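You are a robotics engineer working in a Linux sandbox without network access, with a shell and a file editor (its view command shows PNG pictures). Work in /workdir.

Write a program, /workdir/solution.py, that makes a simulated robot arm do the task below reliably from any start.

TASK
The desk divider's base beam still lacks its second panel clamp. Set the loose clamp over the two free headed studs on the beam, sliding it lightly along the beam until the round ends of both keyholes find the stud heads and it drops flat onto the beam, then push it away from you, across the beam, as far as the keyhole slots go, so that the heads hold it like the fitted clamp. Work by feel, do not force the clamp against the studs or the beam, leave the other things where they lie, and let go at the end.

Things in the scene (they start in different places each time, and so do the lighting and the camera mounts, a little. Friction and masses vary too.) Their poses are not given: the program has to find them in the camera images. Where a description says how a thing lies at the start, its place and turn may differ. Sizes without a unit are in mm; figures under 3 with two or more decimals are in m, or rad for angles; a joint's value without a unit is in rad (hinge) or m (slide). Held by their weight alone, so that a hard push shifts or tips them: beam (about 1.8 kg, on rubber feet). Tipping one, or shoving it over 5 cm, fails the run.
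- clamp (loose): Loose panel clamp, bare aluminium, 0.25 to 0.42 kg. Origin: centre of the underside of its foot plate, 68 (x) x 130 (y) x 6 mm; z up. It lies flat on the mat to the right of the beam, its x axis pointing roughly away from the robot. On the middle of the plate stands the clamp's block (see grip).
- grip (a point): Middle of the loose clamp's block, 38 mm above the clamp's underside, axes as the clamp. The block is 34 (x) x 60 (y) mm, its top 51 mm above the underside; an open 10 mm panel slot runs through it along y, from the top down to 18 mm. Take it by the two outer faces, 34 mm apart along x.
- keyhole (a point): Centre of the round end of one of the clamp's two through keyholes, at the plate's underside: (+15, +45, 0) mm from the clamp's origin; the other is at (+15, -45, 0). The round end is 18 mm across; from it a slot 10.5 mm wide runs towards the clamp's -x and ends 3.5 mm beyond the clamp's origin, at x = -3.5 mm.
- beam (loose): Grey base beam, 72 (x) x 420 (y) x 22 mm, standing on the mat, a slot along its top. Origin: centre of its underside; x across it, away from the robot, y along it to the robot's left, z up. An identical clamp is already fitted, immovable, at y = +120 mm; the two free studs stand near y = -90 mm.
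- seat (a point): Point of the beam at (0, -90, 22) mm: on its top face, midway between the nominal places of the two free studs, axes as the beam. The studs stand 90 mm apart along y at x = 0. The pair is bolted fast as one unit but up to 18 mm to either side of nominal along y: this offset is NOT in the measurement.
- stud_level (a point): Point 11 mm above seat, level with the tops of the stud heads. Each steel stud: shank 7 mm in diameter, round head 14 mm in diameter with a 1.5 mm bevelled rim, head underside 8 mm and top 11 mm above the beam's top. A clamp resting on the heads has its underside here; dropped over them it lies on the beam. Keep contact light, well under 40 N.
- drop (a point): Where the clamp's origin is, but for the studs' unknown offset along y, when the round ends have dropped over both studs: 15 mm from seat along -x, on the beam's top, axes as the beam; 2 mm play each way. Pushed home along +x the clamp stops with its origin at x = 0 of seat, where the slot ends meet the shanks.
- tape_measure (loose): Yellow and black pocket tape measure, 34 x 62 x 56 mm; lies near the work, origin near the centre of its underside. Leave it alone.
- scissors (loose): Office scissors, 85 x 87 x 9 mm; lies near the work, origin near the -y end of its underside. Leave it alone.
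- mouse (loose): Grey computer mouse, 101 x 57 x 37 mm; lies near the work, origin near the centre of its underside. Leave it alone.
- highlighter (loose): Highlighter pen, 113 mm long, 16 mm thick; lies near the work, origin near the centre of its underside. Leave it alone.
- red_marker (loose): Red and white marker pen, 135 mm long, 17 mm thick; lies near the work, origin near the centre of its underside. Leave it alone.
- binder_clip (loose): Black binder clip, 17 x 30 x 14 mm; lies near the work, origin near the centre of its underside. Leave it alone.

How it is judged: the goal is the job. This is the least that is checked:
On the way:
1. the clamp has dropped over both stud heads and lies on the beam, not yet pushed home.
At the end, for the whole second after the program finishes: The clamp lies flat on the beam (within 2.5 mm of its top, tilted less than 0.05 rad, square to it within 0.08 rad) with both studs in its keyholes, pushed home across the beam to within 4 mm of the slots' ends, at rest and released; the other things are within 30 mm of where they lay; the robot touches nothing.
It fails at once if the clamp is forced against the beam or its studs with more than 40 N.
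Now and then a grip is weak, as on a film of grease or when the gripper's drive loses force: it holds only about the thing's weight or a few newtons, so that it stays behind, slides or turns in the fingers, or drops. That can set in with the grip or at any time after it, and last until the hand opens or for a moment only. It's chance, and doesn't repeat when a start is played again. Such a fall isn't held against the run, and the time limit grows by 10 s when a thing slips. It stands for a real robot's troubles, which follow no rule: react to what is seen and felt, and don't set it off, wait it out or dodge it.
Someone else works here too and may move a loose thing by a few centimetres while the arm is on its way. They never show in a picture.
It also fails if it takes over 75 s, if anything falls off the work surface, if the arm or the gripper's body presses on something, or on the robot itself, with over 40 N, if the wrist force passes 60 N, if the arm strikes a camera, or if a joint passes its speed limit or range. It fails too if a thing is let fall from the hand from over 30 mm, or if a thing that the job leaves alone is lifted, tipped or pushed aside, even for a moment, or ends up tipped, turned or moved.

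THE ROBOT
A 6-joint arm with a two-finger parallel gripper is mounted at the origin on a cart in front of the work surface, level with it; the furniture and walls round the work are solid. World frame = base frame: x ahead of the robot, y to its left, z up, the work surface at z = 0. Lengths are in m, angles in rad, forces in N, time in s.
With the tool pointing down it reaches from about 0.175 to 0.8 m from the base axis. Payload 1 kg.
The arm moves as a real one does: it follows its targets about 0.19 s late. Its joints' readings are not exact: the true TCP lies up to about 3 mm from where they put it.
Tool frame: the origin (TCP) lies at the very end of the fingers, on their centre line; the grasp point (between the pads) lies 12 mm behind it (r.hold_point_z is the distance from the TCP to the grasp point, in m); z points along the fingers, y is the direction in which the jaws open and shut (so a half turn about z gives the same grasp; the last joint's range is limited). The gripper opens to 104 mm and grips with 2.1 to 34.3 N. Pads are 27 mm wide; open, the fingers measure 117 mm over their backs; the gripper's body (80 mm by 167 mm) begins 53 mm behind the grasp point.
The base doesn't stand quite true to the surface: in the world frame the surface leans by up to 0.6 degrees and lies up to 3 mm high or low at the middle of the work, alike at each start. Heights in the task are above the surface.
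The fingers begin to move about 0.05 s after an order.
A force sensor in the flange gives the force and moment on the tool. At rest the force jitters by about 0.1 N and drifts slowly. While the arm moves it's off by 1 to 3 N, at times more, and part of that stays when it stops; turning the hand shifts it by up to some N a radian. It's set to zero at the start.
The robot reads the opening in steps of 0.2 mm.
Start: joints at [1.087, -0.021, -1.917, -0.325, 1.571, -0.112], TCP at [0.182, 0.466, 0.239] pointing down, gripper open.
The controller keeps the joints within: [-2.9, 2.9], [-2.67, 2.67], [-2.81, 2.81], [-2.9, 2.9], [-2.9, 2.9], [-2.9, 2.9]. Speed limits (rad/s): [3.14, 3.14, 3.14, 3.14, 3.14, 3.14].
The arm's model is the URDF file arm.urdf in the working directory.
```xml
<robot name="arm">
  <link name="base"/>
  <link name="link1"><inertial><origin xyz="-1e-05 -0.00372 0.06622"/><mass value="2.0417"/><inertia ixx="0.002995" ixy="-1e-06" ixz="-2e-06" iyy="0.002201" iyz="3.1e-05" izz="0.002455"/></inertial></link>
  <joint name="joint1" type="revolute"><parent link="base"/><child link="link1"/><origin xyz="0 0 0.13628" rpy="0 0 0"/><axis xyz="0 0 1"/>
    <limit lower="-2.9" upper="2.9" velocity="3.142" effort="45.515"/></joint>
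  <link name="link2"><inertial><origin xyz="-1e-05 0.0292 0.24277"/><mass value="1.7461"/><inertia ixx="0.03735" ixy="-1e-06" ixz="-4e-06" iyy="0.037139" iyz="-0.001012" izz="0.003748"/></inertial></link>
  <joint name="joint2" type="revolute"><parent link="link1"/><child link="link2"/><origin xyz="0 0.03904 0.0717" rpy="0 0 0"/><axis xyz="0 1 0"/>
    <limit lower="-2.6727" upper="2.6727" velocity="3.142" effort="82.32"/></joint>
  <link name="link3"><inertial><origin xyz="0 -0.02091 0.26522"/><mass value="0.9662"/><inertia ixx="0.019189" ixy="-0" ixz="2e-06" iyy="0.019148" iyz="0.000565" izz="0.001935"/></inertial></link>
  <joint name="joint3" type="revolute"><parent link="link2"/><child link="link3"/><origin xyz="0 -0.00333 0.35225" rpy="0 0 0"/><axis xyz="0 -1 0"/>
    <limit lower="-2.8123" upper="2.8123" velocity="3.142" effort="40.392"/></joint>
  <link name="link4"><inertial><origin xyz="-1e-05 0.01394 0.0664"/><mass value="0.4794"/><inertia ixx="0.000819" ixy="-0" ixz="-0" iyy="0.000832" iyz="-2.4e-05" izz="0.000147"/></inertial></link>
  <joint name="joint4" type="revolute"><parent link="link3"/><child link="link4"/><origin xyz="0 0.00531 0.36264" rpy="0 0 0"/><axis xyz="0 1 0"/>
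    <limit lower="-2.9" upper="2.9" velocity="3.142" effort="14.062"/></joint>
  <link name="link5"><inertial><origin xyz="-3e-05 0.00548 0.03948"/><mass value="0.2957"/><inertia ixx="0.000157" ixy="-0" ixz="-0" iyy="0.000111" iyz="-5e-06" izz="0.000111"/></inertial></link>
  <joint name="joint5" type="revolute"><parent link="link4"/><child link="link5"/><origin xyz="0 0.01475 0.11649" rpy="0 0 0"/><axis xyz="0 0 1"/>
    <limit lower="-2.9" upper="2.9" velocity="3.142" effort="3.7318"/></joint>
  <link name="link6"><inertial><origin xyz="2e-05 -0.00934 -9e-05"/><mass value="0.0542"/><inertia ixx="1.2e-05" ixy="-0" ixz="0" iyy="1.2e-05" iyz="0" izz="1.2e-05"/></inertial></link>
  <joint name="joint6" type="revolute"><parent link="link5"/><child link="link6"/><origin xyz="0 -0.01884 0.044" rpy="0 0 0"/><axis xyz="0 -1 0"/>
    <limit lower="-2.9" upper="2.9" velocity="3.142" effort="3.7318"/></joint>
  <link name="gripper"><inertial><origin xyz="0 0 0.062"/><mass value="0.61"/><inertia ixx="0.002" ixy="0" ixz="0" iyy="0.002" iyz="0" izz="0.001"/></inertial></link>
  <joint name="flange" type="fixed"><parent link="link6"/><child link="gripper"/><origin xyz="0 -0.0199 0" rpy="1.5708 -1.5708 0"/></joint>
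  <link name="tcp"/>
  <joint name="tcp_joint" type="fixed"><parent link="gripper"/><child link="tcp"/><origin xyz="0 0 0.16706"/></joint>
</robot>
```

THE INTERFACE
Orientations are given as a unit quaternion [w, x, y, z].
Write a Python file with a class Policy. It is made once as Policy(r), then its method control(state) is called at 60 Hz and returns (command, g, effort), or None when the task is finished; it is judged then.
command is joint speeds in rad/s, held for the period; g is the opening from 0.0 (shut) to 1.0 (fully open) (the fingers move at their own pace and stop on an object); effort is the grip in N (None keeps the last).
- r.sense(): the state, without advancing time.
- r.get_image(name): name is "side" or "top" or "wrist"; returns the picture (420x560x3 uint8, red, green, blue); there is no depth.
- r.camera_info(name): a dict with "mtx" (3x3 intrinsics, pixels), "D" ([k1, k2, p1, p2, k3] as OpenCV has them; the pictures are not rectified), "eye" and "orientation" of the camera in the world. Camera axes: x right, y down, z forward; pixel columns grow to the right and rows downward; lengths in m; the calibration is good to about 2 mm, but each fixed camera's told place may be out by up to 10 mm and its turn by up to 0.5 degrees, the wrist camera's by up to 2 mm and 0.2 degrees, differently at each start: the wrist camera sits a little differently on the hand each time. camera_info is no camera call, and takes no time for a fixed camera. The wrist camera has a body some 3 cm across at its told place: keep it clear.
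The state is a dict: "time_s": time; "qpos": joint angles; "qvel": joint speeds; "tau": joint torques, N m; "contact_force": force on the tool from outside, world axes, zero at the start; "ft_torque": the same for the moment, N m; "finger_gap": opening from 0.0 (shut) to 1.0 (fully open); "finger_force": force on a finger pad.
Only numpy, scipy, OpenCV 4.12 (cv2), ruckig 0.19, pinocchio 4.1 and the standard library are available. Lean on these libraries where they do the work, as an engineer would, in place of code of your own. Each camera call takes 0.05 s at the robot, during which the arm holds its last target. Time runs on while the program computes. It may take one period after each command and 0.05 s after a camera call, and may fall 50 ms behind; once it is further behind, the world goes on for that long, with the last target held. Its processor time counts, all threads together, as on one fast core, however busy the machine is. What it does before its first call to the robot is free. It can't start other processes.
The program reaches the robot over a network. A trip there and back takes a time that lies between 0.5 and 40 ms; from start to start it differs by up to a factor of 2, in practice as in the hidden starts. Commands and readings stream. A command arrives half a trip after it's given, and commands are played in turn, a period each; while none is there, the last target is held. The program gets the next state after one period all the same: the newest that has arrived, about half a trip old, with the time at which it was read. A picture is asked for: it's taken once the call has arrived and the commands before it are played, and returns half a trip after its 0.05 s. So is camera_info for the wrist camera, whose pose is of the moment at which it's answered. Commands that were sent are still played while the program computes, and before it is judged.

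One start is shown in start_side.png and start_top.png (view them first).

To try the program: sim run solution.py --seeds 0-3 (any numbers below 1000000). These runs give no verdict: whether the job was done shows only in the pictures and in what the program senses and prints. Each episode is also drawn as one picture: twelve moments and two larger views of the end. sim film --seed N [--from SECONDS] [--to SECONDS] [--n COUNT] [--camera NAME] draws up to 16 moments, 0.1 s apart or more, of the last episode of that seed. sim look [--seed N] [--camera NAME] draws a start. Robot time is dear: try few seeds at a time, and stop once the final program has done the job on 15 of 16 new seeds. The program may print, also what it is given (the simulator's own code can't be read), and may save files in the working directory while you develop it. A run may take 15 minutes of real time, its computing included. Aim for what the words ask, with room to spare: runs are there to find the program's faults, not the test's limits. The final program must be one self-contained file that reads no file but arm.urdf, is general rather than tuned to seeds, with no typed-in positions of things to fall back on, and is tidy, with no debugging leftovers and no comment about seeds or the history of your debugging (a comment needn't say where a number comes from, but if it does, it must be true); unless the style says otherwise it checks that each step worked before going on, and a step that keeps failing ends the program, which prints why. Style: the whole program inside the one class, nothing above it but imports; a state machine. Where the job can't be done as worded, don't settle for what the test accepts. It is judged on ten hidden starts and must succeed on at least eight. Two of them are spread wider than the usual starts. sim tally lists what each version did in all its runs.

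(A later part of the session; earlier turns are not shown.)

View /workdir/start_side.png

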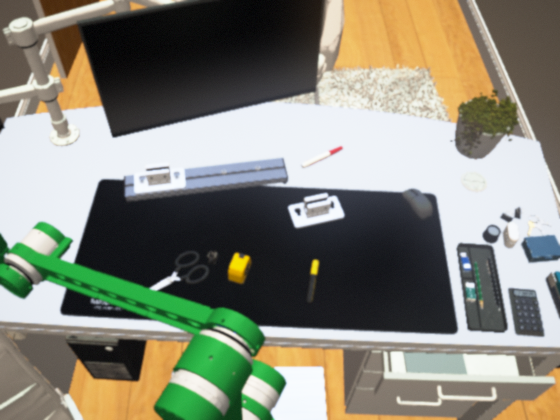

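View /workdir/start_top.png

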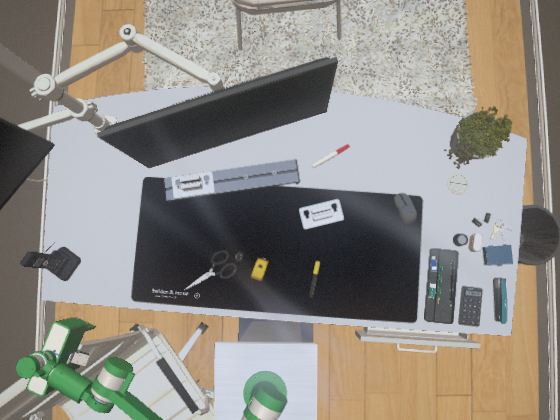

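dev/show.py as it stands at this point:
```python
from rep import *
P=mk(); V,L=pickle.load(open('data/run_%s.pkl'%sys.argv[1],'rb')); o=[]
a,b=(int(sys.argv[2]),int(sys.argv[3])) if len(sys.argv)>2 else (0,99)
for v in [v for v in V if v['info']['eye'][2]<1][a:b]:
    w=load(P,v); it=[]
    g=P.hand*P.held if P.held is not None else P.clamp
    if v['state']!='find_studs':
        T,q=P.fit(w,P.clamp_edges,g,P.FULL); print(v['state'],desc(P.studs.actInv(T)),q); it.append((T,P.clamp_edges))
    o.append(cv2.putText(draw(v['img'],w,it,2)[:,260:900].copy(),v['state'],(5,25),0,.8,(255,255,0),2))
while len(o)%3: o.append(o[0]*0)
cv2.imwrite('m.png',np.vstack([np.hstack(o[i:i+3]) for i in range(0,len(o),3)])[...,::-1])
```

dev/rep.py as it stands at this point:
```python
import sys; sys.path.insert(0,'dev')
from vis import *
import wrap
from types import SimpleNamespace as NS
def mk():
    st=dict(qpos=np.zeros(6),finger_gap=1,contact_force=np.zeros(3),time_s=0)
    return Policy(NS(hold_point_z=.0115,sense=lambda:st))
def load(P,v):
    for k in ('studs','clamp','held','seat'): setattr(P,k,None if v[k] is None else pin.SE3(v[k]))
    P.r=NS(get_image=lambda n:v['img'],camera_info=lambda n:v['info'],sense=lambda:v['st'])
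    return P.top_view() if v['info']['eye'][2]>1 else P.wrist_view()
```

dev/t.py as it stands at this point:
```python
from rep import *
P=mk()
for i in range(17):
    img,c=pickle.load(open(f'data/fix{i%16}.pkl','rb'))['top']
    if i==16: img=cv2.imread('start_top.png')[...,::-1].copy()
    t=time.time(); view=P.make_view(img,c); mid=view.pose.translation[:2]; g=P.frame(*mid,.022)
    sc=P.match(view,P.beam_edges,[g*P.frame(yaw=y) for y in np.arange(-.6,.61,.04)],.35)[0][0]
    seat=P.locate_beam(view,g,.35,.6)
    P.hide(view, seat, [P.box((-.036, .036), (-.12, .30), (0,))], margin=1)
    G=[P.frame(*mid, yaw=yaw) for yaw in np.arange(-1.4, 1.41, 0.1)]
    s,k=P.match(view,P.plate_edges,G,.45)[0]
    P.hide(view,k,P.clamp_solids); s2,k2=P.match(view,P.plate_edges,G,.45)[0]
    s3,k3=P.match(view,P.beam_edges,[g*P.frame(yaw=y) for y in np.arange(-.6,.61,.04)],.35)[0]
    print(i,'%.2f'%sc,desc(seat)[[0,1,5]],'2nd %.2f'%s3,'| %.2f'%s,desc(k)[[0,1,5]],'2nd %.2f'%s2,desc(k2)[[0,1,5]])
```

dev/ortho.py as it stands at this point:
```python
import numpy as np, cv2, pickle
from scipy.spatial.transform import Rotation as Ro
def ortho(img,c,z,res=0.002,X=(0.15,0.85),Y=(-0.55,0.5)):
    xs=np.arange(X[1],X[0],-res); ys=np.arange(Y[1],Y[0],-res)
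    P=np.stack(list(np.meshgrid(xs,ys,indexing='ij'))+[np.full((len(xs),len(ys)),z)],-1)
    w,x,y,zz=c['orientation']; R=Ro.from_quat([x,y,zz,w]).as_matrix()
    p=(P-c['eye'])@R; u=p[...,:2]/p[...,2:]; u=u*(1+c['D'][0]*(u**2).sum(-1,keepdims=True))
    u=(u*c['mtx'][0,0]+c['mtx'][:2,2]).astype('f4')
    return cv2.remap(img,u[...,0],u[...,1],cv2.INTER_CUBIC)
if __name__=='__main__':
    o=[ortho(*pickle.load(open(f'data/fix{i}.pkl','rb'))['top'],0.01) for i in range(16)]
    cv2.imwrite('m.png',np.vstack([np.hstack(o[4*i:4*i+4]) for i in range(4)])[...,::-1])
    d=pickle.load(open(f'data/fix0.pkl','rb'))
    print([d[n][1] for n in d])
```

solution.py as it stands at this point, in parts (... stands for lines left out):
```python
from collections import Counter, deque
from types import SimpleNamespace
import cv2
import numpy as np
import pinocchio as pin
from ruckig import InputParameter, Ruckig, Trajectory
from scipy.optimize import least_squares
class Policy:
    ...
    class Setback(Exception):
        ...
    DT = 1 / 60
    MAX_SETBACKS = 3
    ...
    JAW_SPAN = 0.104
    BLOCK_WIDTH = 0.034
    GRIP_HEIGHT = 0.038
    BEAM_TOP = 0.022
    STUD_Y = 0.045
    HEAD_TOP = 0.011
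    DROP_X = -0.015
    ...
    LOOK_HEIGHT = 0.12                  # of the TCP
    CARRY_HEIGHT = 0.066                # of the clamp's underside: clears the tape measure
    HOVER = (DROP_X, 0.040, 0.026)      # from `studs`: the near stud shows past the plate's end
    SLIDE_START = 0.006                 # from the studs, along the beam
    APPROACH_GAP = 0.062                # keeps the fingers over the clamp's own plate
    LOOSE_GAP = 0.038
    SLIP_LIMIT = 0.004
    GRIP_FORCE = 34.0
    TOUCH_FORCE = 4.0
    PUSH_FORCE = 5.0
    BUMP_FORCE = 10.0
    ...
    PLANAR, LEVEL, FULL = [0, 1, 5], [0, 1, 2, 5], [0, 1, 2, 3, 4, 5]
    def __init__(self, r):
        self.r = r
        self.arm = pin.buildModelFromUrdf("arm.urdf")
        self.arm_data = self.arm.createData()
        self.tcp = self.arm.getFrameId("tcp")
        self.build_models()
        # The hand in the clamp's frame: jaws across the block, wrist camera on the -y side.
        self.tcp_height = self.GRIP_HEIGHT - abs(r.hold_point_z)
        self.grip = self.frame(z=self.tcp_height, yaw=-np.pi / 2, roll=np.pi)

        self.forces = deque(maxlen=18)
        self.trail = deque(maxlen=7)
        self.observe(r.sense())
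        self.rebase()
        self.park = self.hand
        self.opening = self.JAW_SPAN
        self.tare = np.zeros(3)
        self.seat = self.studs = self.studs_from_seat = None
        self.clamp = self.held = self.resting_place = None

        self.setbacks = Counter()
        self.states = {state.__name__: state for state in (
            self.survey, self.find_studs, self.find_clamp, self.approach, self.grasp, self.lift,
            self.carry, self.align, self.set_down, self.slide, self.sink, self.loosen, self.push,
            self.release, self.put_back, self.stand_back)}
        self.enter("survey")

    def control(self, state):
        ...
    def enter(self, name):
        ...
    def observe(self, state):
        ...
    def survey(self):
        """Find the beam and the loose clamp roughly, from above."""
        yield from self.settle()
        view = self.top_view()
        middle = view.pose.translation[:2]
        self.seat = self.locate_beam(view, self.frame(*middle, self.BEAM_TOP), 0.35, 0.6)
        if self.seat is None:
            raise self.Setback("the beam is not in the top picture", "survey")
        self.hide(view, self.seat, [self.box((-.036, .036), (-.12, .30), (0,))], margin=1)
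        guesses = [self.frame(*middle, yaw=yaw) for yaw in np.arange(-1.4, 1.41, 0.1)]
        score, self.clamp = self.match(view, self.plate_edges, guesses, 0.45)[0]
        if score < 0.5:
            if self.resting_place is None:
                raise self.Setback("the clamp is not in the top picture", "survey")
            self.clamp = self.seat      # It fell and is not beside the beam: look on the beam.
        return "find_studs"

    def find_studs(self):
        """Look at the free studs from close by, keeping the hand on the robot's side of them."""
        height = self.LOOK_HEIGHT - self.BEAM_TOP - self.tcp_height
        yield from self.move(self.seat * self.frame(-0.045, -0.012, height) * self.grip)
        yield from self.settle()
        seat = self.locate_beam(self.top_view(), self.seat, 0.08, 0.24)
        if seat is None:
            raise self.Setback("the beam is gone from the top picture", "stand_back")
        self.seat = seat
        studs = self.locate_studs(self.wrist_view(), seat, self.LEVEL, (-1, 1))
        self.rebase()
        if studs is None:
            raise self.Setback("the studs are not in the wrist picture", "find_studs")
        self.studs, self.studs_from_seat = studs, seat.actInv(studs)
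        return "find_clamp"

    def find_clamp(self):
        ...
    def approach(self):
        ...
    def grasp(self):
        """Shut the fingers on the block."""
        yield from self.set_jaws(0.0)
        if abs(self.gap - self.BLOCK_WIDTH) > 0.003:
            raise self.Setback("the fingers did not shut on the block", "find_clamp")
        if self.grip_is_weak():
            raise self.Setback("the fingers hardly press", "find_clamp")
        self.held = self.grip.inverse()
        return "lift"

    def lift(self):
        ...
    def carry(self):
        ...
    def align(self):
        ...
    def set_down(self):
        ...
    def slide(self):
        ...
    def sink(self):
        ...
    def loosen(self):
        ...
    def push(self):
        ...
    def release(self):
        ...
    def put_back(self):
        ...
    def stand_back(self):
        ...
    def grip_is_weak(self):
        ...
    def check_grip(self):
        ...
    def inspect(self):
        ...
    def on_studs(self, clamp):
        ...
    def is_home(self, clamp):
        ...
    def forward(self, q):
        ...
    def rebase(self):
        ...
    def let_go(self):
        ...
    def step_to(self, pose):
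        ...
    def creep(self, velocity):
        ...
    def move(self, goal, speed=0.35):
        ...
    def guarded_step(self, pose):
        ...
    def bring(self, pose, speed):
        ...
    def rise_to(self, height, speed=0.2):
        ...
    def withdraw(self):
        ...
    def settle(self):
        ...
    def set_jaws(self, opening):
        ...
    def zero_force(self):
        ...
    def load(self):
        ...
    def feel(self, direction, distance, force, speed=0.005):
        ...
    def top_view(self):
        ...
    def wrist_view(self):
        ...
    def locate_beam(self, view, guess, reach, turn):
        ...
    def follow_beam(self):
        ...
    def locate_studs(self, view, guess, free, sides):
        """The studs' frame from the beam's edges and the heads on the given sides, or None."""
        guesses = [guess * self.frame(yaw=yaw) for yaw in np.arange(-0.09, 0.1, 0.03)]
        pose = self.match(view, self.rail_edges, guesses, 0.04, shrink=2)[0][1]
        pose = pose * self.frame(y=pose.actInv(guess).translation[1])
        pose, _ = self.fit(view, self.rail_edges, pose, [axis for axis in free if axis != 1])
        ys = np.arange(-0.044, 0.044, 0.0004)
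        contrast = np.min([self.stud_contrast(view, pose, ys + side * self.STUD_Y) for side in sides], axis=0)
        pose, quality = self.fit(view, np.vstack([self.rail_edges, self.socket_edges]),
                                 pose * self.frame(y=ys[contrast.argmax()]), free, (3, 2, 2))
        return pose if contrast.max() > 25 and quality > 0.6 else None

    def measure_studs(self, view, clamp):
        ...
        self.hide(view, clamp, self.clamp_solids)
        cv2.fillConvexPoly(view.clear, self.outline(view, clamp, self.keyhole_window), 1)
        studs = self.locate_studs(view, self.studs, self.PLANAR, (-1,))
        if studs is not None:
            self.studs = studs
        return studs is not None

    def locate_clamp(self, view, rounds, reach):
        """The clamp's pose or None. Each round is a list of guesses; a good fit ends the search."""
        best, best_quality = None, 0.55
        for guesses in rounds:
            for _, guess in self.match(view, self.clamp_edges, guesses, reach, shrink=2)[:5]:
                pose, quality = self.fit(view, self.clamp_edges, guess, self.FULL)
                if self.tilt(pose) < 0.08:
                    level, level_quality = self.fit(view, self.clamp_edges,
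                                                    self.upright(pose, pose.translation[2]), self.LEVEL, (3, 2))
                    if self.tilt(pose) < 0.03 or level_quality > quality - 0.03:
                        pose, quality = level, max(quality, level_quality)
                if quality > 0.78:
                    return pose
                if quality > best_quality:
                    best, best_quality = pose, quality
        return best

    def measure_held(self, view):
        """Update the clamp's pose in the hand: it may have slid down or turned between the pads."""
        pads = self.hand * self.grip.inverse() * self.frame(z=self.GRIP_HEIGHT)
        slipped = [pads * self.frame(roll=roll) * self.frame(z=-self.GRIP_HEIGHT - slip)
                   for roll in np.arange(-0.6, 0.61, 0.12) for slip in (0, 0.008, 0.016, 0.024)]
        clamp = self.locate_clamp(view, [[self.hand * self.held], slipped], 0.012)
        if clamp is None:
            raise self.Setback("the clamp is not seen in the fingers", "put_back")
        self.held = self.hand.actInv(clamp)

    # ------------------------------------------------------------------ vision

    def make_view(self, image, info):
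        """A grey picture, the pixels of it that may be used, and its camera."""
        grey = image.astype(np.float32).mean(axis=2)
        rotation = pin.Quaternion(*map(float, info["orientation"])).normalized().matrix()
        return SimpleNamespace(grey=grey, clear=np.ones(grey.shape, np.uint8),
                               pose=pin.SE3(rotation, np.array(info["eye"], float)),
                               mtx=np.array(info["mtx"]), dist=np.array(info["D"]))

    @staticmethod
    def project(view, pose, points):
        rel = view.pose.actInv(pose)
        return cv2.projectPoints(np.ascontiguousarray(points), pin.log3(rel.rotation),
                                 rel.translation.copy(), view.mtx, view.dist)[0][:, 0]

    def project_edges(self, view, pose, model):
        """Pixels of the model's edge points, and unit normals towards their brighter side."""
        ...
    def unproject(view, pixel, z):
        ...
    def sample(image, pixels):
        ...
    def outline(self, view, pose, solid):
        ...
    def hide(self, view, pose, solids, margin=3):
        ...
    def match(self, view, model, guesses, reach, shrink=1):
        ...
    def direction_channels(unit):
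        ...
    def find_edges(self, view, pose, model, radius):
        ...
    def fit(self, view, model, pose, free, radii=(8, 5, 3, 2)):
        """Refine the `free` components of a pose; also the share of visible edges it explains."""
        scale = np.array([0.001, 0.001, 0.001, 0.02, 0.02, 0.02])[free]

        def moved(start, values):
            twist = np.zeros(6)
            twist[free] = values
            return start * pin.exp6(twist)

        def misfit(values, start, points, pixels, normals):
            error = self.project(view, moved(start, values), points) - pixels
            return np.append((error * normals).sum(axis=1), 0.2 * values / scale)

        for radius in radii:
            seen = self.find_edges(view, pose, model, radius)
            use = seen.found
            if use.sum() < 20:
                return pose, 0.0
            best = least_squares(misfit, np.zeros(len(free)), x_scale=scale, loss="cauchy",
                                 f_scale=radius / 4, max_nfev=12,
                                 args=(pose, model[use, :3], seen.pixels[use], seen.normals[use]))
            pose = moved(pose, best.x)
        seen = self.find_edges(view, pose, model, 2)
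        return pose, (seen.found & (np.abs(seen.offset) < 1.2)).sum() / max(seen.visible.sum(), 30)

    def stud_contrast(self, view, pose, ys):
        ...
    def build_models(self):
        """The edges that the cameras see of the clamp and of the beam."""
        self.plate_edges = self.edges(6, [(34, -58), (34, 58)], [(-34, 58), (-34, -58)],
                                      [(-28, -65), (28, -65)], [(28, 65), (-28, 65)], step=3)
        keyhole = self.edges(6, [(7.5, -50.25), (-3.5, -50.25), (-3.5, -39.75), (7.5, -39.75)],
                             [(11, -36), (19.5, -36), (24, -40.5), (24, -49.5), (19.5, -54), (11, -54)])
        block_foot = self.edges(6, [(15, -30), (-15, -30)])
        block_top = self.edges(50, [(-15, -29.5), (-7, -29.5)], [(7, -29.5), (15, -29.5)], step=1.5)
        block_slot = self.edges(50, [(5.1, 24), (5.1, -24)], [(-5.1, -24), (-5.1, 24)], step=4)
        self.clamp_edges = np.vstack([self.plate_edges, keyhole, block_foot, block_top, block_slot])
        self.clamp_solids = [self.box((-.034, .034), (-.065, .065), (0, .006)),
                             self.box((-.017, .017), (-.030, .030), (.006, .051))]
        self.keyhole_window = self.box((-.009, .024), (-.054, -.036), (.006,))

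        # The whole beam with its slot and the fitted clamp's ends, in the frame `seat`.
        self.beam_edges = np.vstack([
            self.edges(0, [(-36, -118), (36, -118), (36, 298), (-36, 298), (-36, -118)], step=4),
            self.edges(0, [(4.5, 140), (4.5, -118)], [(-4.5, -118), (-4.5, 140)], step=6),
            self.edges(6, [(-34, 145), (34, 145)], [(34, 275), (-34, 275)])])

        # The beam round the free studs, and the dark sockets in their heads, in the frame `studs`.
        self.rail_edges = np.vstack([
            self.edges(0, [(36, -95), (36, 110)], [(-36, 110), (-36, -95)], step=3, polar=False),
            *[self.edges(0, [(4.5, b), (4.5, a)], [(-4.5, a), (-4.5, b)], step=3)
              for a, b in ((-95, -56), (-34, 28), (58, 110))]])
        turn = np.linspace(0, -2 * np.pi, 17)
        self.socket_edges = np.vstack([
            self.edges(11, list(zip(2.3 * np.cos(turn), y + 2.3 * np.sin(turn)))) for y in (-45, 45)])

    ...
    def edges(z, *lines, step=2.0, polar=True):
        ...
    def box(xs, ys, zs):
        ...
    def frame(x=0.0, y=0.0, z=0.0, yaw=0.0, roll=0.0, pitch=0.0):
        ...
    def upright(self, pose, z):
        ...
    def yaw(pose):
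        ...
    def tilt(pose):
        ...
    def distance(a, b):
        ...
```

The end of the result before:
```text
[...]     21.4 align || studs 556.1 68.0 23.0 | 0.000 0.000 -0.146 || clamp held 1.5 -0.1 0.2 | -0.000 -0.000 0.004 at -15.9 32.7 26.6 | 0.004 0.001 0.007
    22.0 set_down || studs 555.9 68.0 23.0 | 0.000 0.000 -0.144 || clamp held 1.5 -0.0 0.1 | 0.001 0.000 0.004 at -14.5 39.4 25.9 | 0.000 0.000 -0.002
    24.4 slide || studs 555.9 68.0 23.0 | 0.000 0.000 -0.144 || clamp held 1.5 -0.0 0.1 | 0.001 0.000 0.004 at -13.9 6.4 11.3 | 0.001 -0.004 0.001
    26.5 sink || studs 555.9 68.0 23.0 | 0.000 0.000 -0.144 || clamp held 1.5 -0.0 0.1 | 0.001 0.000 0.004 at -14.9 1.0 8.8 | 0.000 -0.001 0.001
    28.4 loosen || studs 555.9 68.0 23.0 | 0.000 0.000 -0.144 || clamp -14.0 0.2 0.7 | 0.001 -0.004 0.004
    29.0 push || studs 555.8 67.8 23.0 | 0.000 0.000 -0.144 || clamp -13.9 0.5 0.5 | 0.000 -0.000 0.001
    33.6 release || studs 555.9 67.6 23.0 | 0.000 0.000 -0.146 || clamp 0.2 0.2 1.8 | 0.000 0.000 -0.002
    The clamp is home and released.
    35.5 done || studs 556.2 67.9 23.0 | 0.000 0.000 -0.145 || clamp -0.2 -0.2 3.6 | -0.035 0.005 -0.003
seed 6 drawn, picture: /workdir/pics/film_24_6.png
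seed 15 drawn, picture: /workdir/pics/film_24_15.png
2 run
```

```bash
cd /workdir; python3 dev/show.py 42676073 5 9; cp m.png m2.png; cat > dev/t.py <<'E'
from rep import *
P=mk(); E=P.edges
slot=E(0, [(4.5, 140), (4.5, -118)], [(-4.5, -118), (-4.5, 140)], step=6); ends=E(6, [(-34, 145), (34, 145)], [(34, 275), (-34, 275)])
out=lambda p,st=4:E(0, [(-36, -118), (36, -118), (36, 298), (-36, 298), (-36, -118)], step=st,polar=p)
slot2=E(0, [(5.5, 140), (5.5, -118)], [(-5.5, -118), (-5.5, 140)], step=3)
M={'cur':P.beam_edges,'nonpol':np.vstack([out(False),slot,ends]),'slot':np.vstack([out(True,6),slot2,ends]),'np+slot':np.vstack([out(False,6),slot2,ends])}
for i in (0,2,6,10,12,13,14,15,16):
    img,c=pickle.load(open(f'data/fix{i%16}.pkl','rb'))['top']
    if i==16: img=cv2.imread('start_top.png')[...,::-1].copy()
    r=''
    for n,m in M.items():
        view=P.make_view(img,c); mid=view.pose.translation[:2]; g=P.frame(*mid,.022); G=[g*P.frame(yaw=y) for y in np.arange(-.6,.61,.04)]
        s,T=P.match(view,m,G,.35)[0]; P.hide(view, T, [P.box((-.036, .036), (-.12, .30), (0,))], margin=2); s2,T2=P.match(view,m,G,.35)[0]
        r+='%s %.2f %.2f (%d %d %.1f) | '%(n,s,s2,*desc(T2)[[0,1,5]])
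    print(i,r,desc(T))
cv2.imwrite('m.png',draw(img,P.make_view(img,c),[(T,P.beam_edges)],5)[700:1150,700:1800,::-1])
E
python3 dev/t.py
```

View /workdir/m2.png

View /workdir/m.png

```text
align [-15.203  39.129  26.277   0.01    0.005   0.002] 0.9928057553956835
loosen [-14.025   0.046   0.66    0.013   0.004   0.006] 0.9777777777777777
push [0.356 0.289 2.391 0.02  0.004 0.002] 0.8905109489051095
release [-0.079 -0.961  3.732 -0.038  0.004 -0.005] 0.875
0 cur 0.89 0.45 (284 273 -0.1) | nonpol 0.88 0.44 (191 -43 -0.1) | slot 0.85 0.48 (284 273 -0.1) | np+slot 0.85 0.46 (284 276 -0.1) |  [544.307  64.869  22.      0.      0.     -0.16 ]
2 cur 0.88 0.49 (193 -406 -0.0) | nonpol 0.87 0.44 (193 -406 -0.0) | slot 0.86 0.53 (193 -406 -0.0) | np+slot 0.85 0.50 (193 -406 -0.0) |  [535.104  70.796  22.      0.      0.     -0.12 ]
6 cur 0.87 0.50 (188 -422 -0.0) | nonpol 0.85 0.45 (188 -422 -0.0) | slot 0.82 0.53 (188 -422 -0.0) | np+slot 0.81 0.50 (188 -422 -0.0) |  [503.393  -4.217  22.      0.     -0.      0.12 ]
10 cur 0.86 0.49 (188 -406 -0.0) | nonpol 0.85 0.46 (188 -406 -0.0) | slot 0.83 0.52 (188 -406 -0.0) | np+slot 0.82 0.49 (188 -406 -0.0) |  [505.831  96.828  22.      0.     -0.      0.   ]
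12 cur 0.89 0.50 (189 -406 -0.0) | nonpol 0.88 0.46 (189 -406 -0.0) | slot 0.85 0.51 (189 -406 -0.0) | np+slot 0.84 0.48 (189 -406 -0.0) |  [557.942 -91.967  22.      0.     -0.      0.08 ]
13 cur 0.87 0.52 (203 -409 -0.0) | nonpol 0.86 0.48 (203 -409 -0.0) | slot 0.83 0.55 (203 -409 -0.0) | np+slot 0.82 0.52 (203 -409 -0.0) |  [538.818  47.265  22.      0.      0.     -0.12 ]
14 cur 0.88 0.51 (188 -402 -0.0) | nonpol 0.87 0.47 (188 -402 -0.0) | slot 0.85 0.54 (188 -402 -0.0) | np+slot 0.84 0.52 (188 -402 -0.0) |  [542.079  -9.532  22.      0.      0.     -0.12 ]
15 cur 0.85 0.49 (191 -409 -0.0) | nonpol 0.84 0.45 (191 -409 -0.0) | slot 0.79 0.53 (188 -412 -0.0) | np+slot 0.79 0.50 (188 -412 -0.0) |  [555.075  68.833  22.      0.      0.     -0.16 ]
16 cur 0.57 0.38 (180 -385 -0.0) | nonpol 0.75 0.41 (182 -43 -0.1) | slot 0.64 0.43 (275 282 -0.1) | np+slot 0.76 0.41 (275 282 -0.1) |  [666.439  34.379  22.      0.     -0.      0.16 ]
```

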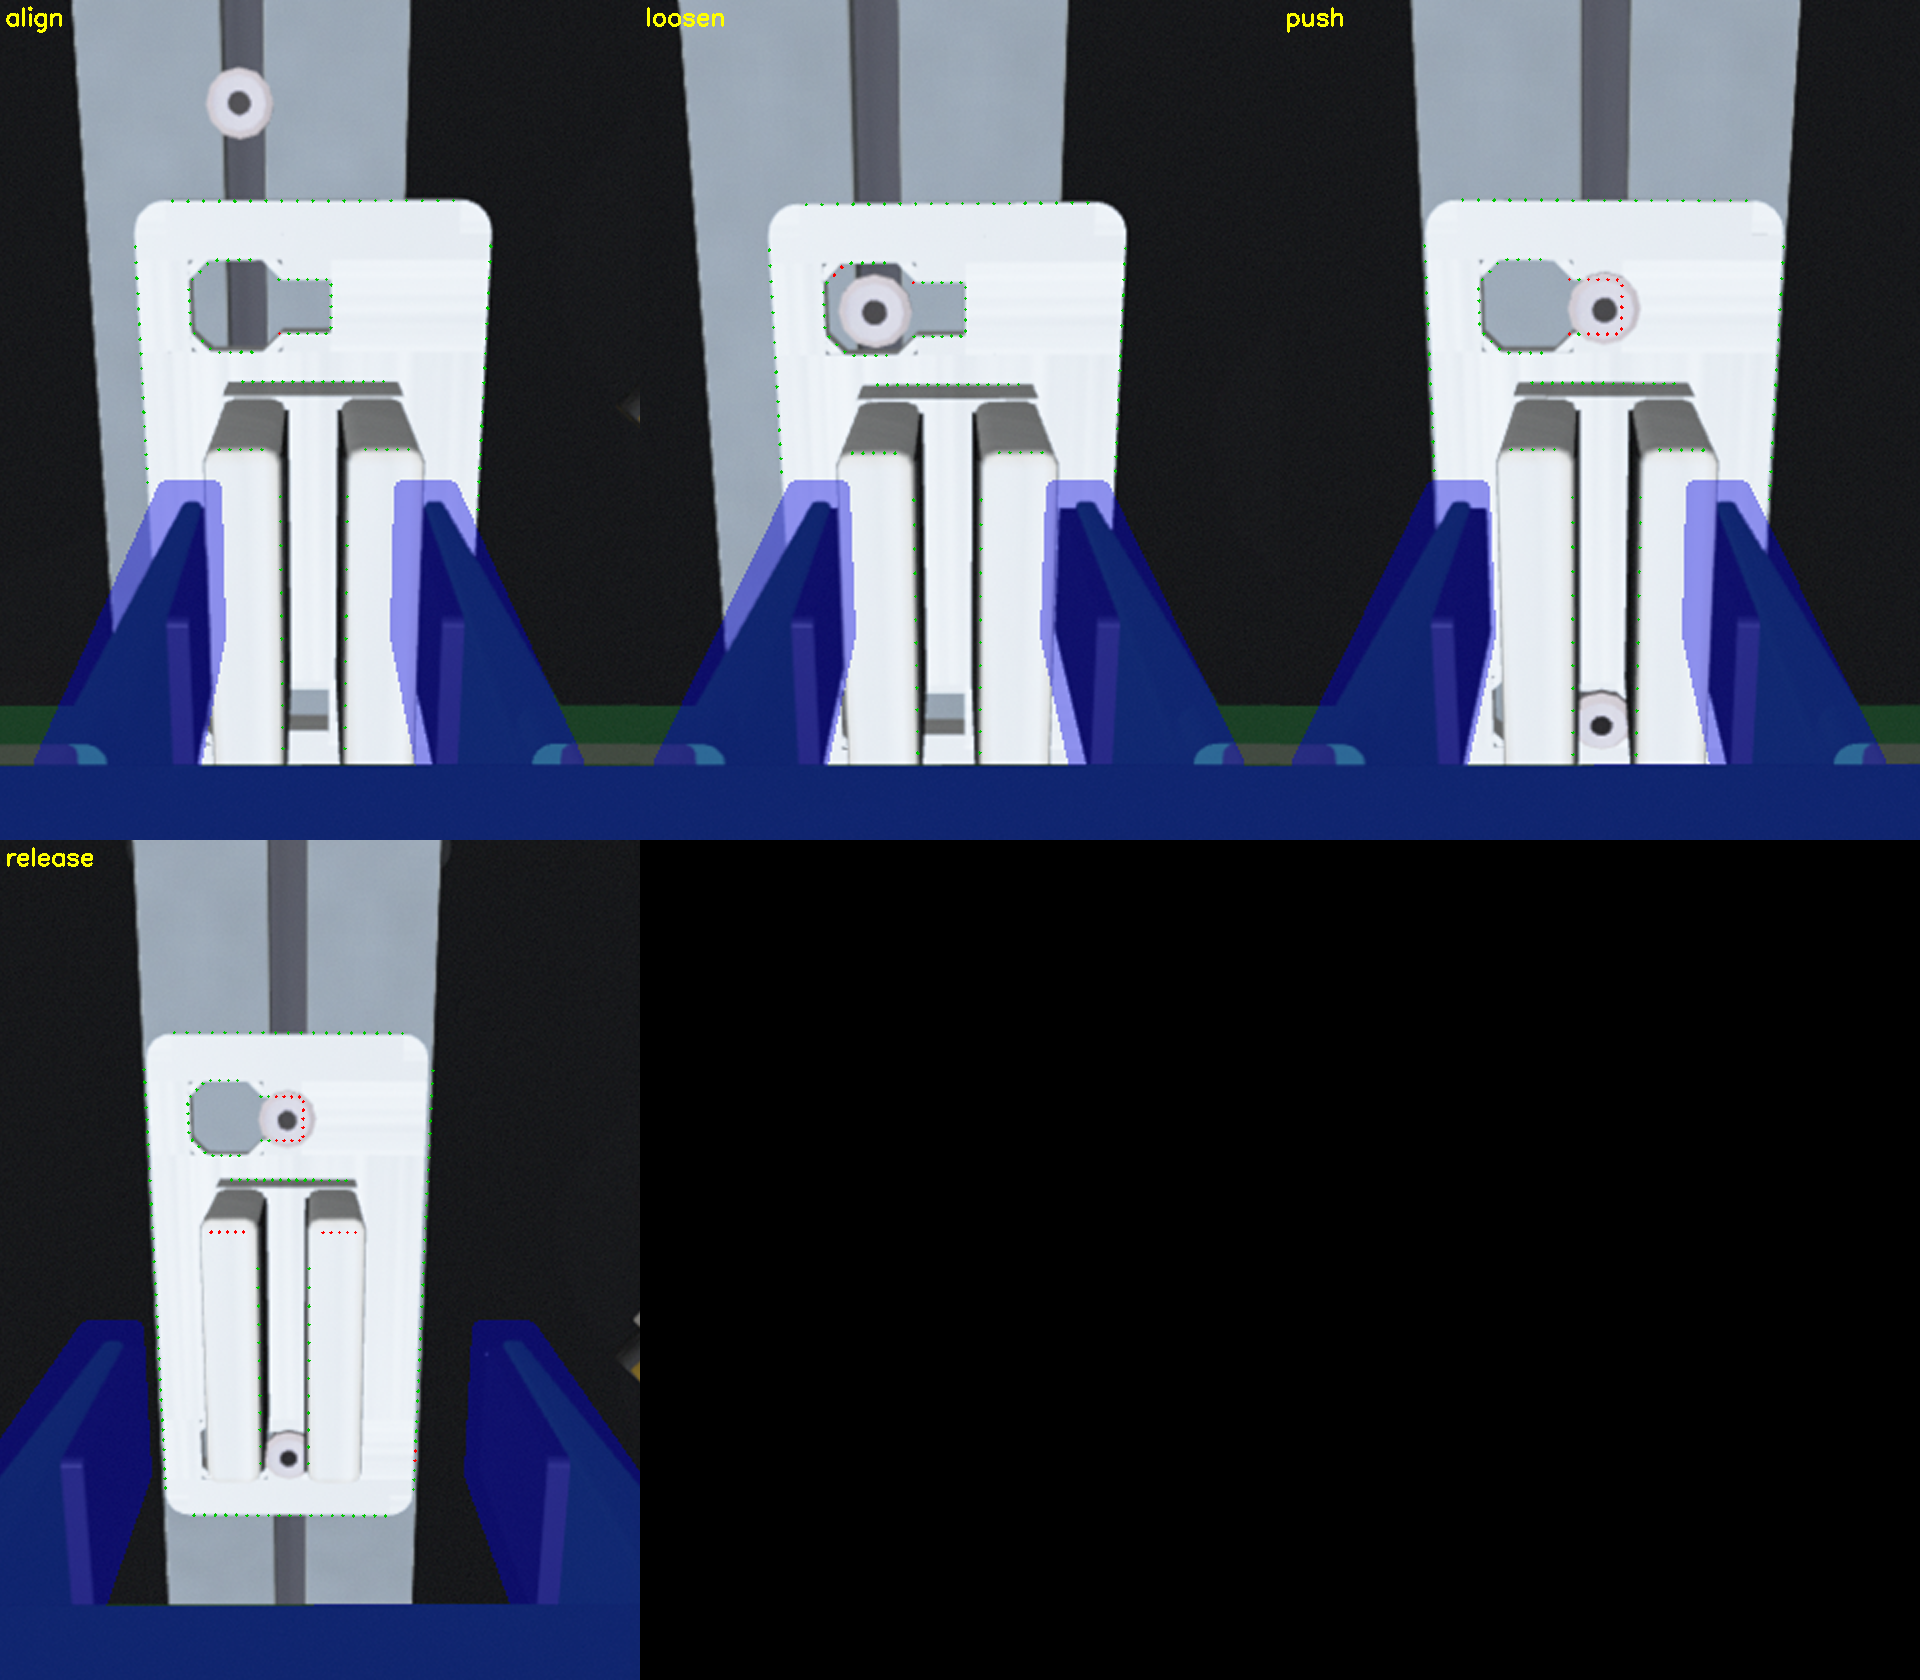

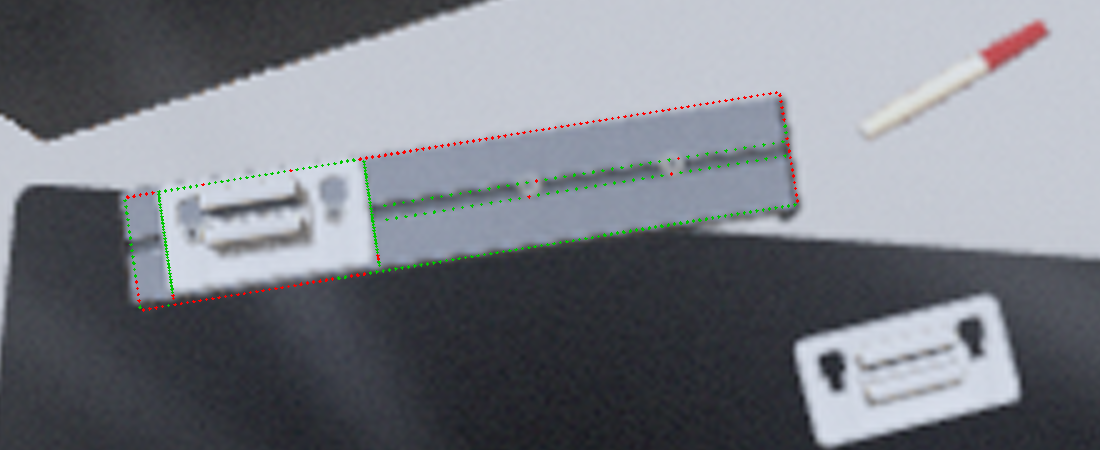

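```bash
cd /workdir; python3 - <<'E'
s=open('solution.py').read()
a=s.index("    def locate_clamp("); b=s.index("    # ------------------------------------------------------------------ vision")
s=s[:a]+'''    def locate_clamp(self, view, rounds, reach):
        """The clamp's pose or None. Each round is a list of guesses; a good fit ends the search."""
        best, best_quality = None, 0.5
        for guesses in rounds:
            for _, guess in self.match(view, self.clamp_edges, guesses, reach, shrink=2)[:5]:
                pose, quality = self.fit(view, self.clamp_edges, guess, self.FULL)
                if quality > 0.78:
                    return self.level_off(view, pose)
                if quality > best_quality:
                    best, best_quality = pose, quality
        return None if best is None else self.level_off(view, best)

    def level_off(self, view, pose):
        """Take a fitted pose's slight tilt for noise, if a level pose suits the picture too."""
        if self.tilt(pose) > 0.08:
            return pose
        z, beam_z = pose.translation[2], self.studs.translation[2]
        if abs(z - beam_z) < 0.007:     # On the beam, whose edges pass for the plate's long sides.
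            level, _ = self.fit(view, self.inner_edges, self.upright(pose, beam_z), self.PLANAR, (4, 3, 2))
        else:
            level, _ = self.fit(view, self.clamp_edges, self.upright(pose, z), self.LEVEL, (3, 2))
        return level if self.block_agrees(view, level) else pose

    def block_agrees(self, view, pose):
        """Whether the block's edges, which show against any background, are where `pose` has them."""
        return all(self.agreement(view, pose, edges) > 0.6 for edges in self.block_edges)

    def measure_held(self, view):
        """Update the clamp's pose in the hand: it may have slid down or turned between the pads."""
        if self.held_seen and self.block_agrees(view, self.hand * self.held):
            return
        pads = self.hand * self.grip.inverse() * self.frame(z=self.GRIP_HEIGHT)
        slipped = [pads * self.frame(roll=roll) * self.frame(z=-self.GRIP_HEIGHT - slip)
                   for roll in np.arange(-0.6, 0.61, 0.12) for slip in (0, 0.008, 0.016, 0.024)]
        clamp = self.locate_clamp(view, [[self.hand * self.held], slipped], 0.012)
        if clamp is None:
            raise self.Setback("the clamp is not seen in the fingers", "put_back")
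        self.held, self.held_seen = self.hand.actInv(clamp), True

'''+s[b:]
s=s.replace('''        self.held = self.grip.inverse()
        return "lift"''','''        self.held, self.held_seen = self.hand.actInv(self.clamp), False
        return "lift"''')
s=s.replace('''        self.clamp = self.held = self.resting_place = None
''','''        self.clamp = self.held = self.resting_place = None
        self.held_seen = False
''')
s=s.replace("self.held, self.held_seen = self.hand.actInv(self.clamp), False","self.held, self.held_seen = self.grip.inverse(), False")
s=s.replace('''        seen = self.find_edges(view, pose, model, 2)
        return pose, (seen.found & (np.abs(seen.offset) < 1.2)).sum() / max(seen.visible.sum(), 30)
''','''        return pose, self.agreement(view, pose, model)

    def agreement(self, view, pose, model):
        """The share of the model's visible points that lie on an edge of the picture."""
        seen = self.find_edges(view, pose, model, 2)
        return (seen.found & (np.abs(seen.offset) < 1.2)).sum() / max(seen.visible.sum(), 1)
''')
s=s.replace('"""Refine the `free` components of a pose; also the share of visible edges it explains."""','"""Refine the `free` components of a pose; returns it and its agreement with the picture."""')
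s=s.replace('''        self.plate_edges = self.edges(6, [(34, -58), (34, 58)], [(-34, 58), (-34, -58)],
                                      [(-28, -65), (28, -65)], [(28, 65), (-28, 65)], step=3)
''','''        sides = self.edges(6, [(34, -58), (34, 58)], [(-34, 58), (-34, -58)], step=3)
        ends = self.edges(6, [(-28, -65), (28, -65)], [(28, 65), (-28, 65)], step=3)
''')
s=s.replace('''        self.clamp_edges = np.vstack([self.plate_edges, keyhole, block_foot, block_top, block_slot])
''','''        self.block_edges = [block_foot, block_top, block_slot]
        self.plate_edges = np.vstack([sides, ends])
        self.inner_edges = np.vstack([ends, keyhole, *self.block_edges])
        self.clamp_edges = np.vstack([sides, self.inner_edges])
''')
s=s.replace("(-36, 298), (-36, -118)], step=4),","(-36, 298), (-36, -118)], step=4, polar=False),")
s=s.replace("contrast.max() > 25 and quality > 0.6","contrast.max() > 25 and quality > 0.45")
open('solution.py','w').write(s)
E
cat > dev/t.py <<'E'
from rep import *
P=mk()
for n in sys.argv[1:]:
  V,L=pickle.load(open(f'data/run_{n}.pkl','rb'))
  for v in V:
    if v['info']['eye'][2]>1 or v['state']=='find_studs': continue
    w=load(P,v); g=P.hand*P.held if P.held is not None else P.upright(P.clamp,0) if v['state']=='find_clamp' else P.clamp
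    T=P.locate_clamp(w,[[g]],.02)
    if T is None: print(v['state'],None); continue
    print('%-10s'%v['state'],desc(P.studs.actInv(T)),[(round(P.agreement(w,T,e),2).item(),round(np.median(P.find_edges(w,T,e,2).offset),2).item()) for e in P.block_edges])
img=cv2.imread('start_top.png'); c=pickle.load(open('data/fix0.pkl','rb'))['top'][1]; w=P.make_view(img,c)
print(P.unproject(w,(148,166),.17),P.unproject(w,(326,103),.146),desc(P.locate_beam(w,P.frame(.44,0,.022),.35,.6)))
E
python3 dev/t.py 44834357 42676073 42777047; sim film --seed 15 --from 0.1 --to 3.5 --n 4 --camera top
```

```text
find_clamp [  -3.511 -324.513  -20.632    0.      -0.       0.252] [(1.0, -0.47), (1.0, -0.14), (1.0, 0.18)]
approach   [  -3.82  -324.505  -21.059    0.      -0.       0.252] [(1.0, -0.47), (1.0, -0.24), (1.0, 0.02)]
lift       [  -4.709 -324.482   43.401    0.      -0.       0.253] [(1.0, -0.39), (0.8, -0.71), (1.0, -0.2)]
align      [-14.709  39.429  25.993   0.      0.     -0.002] [(1.0, -0.22), (1.0, -0.61), (1.0, -0.18)]
loosen     [-14.091   1.136   0.      0.     -0.      0.002] [(1.0, -0.39), (0.9, -0.58), (1.0, -0.08)]
push       [ 0.2    0.321  0.     0.     0.    -0.002] [(1.0, -0.38), (1.0, -0.13), (1.0, 0.0)]
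release    [ 0.06   1.017  0.     0.     0.    -0.   ] [(1.0, -0.28), (1.0, -0.38), (1.0, 0.24)]
find_clamp [ -95.878 -216.614  -21.039    0.      -0.       0.151] [(1.0, -0.46), (1.0, -0.63), (1.0, 0.15)]
approach   [ -96.069 -216.436  -21.408    0.      -0.       0.151] [(1.0, -0.44), (1.0, -0.91), (1.0, 0.01)]
lift       [ -96.709 -216.25    42.286    0.011    0.004    0.153] [(1.0, -0.2), (1.0, -0.02), (1.0, -0.21)]
carry      [  -0.269 -200.203   44.349    0.011    0.004    0.002] [(1.0, -0.22), (1.0, -0.04), (1.0, -0.24)]
align      [-15.203  39.129  26.277   0.01    0.005   0.002] [(1.0, -0.06), (1.0, -0.05), (1.0, -0.2)]
loosen     [-14.025   0.046   0.66    0.013   0.004   0.006] [(1.0, -0.03), (1.0, -0.08), (1.0, -0.2)]
push       [0.357 0.29  2.392 0.02  0.003 0.002] [(1.0, 0.39), (1.0, -0.06), (1.0, -0.31)]
release    [ 0.26  -0.106  0.     0.     0.    -0.002] [(1.0, -0.33), (1.0, -1.14), (1.0, 0.21)]
find_clamp [-116.361 -452.306  -20.154    0.       0.      -0.073] [(1.0, -0.37), (1.0, -0.66), (1.0, 0.26)]
approach   [-116.526 -452.313  -20.501    0.       0.      -0.074] [(1.0, -0.47), (1.0, -0.79), (1.0, 0.21)]
find_clamp [-115.584 -451.852  -20.014    0.       0.      -0.072] [(1.0, -0.35), (1.0, -0.62), (1.0, 0.24)]
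approach   [-115.736 -451.895  -20.45     0.       0.      -0.072] [(1.0, -0.44), (1.0, -0.87), (1.0, 0.22)]
lift       [-114.235 -451.741   43.559    0.015    0.      -0.068] [(1.0, -0.15), (1.0, -0.01), (1.0, 0.15)]
carry      [  -0.059 -200.647   44.547    0.015    0.      -0.001] [(1.0, -0.15), (1.0, -0.0), (1.0, 0.17)]
align      [-14.767  39.392  26.437   0.014  -0.     -0.001] [(1.0, -0.06), (1.0, -0.03), (1.0, 0.16)]
loosen     [-14.041   0.32    1.185   0.016   0.003   0.003] [(1.0, -0.05), (1.0, 0.01), (1.0, 0.2)]
push       [ 0.16   0.16   2.618  0.021  0.004 -0.001] [(1.0, 0.41), (1.0, -0.06), (1.0, 0.0)]
release    [-0.02   0.094  3.64  -0.035  0.005 -0.002] [(1.0, 0.66), (0.0, -2.0), (1.0, 0.1)]
[0.669 0.34  0.17 ] [ 0.856 -0.162  0.146] [665.749  36.243  22.      0.     -0.      0.142]
picture: /workdir/pics/part_0_15.png
```

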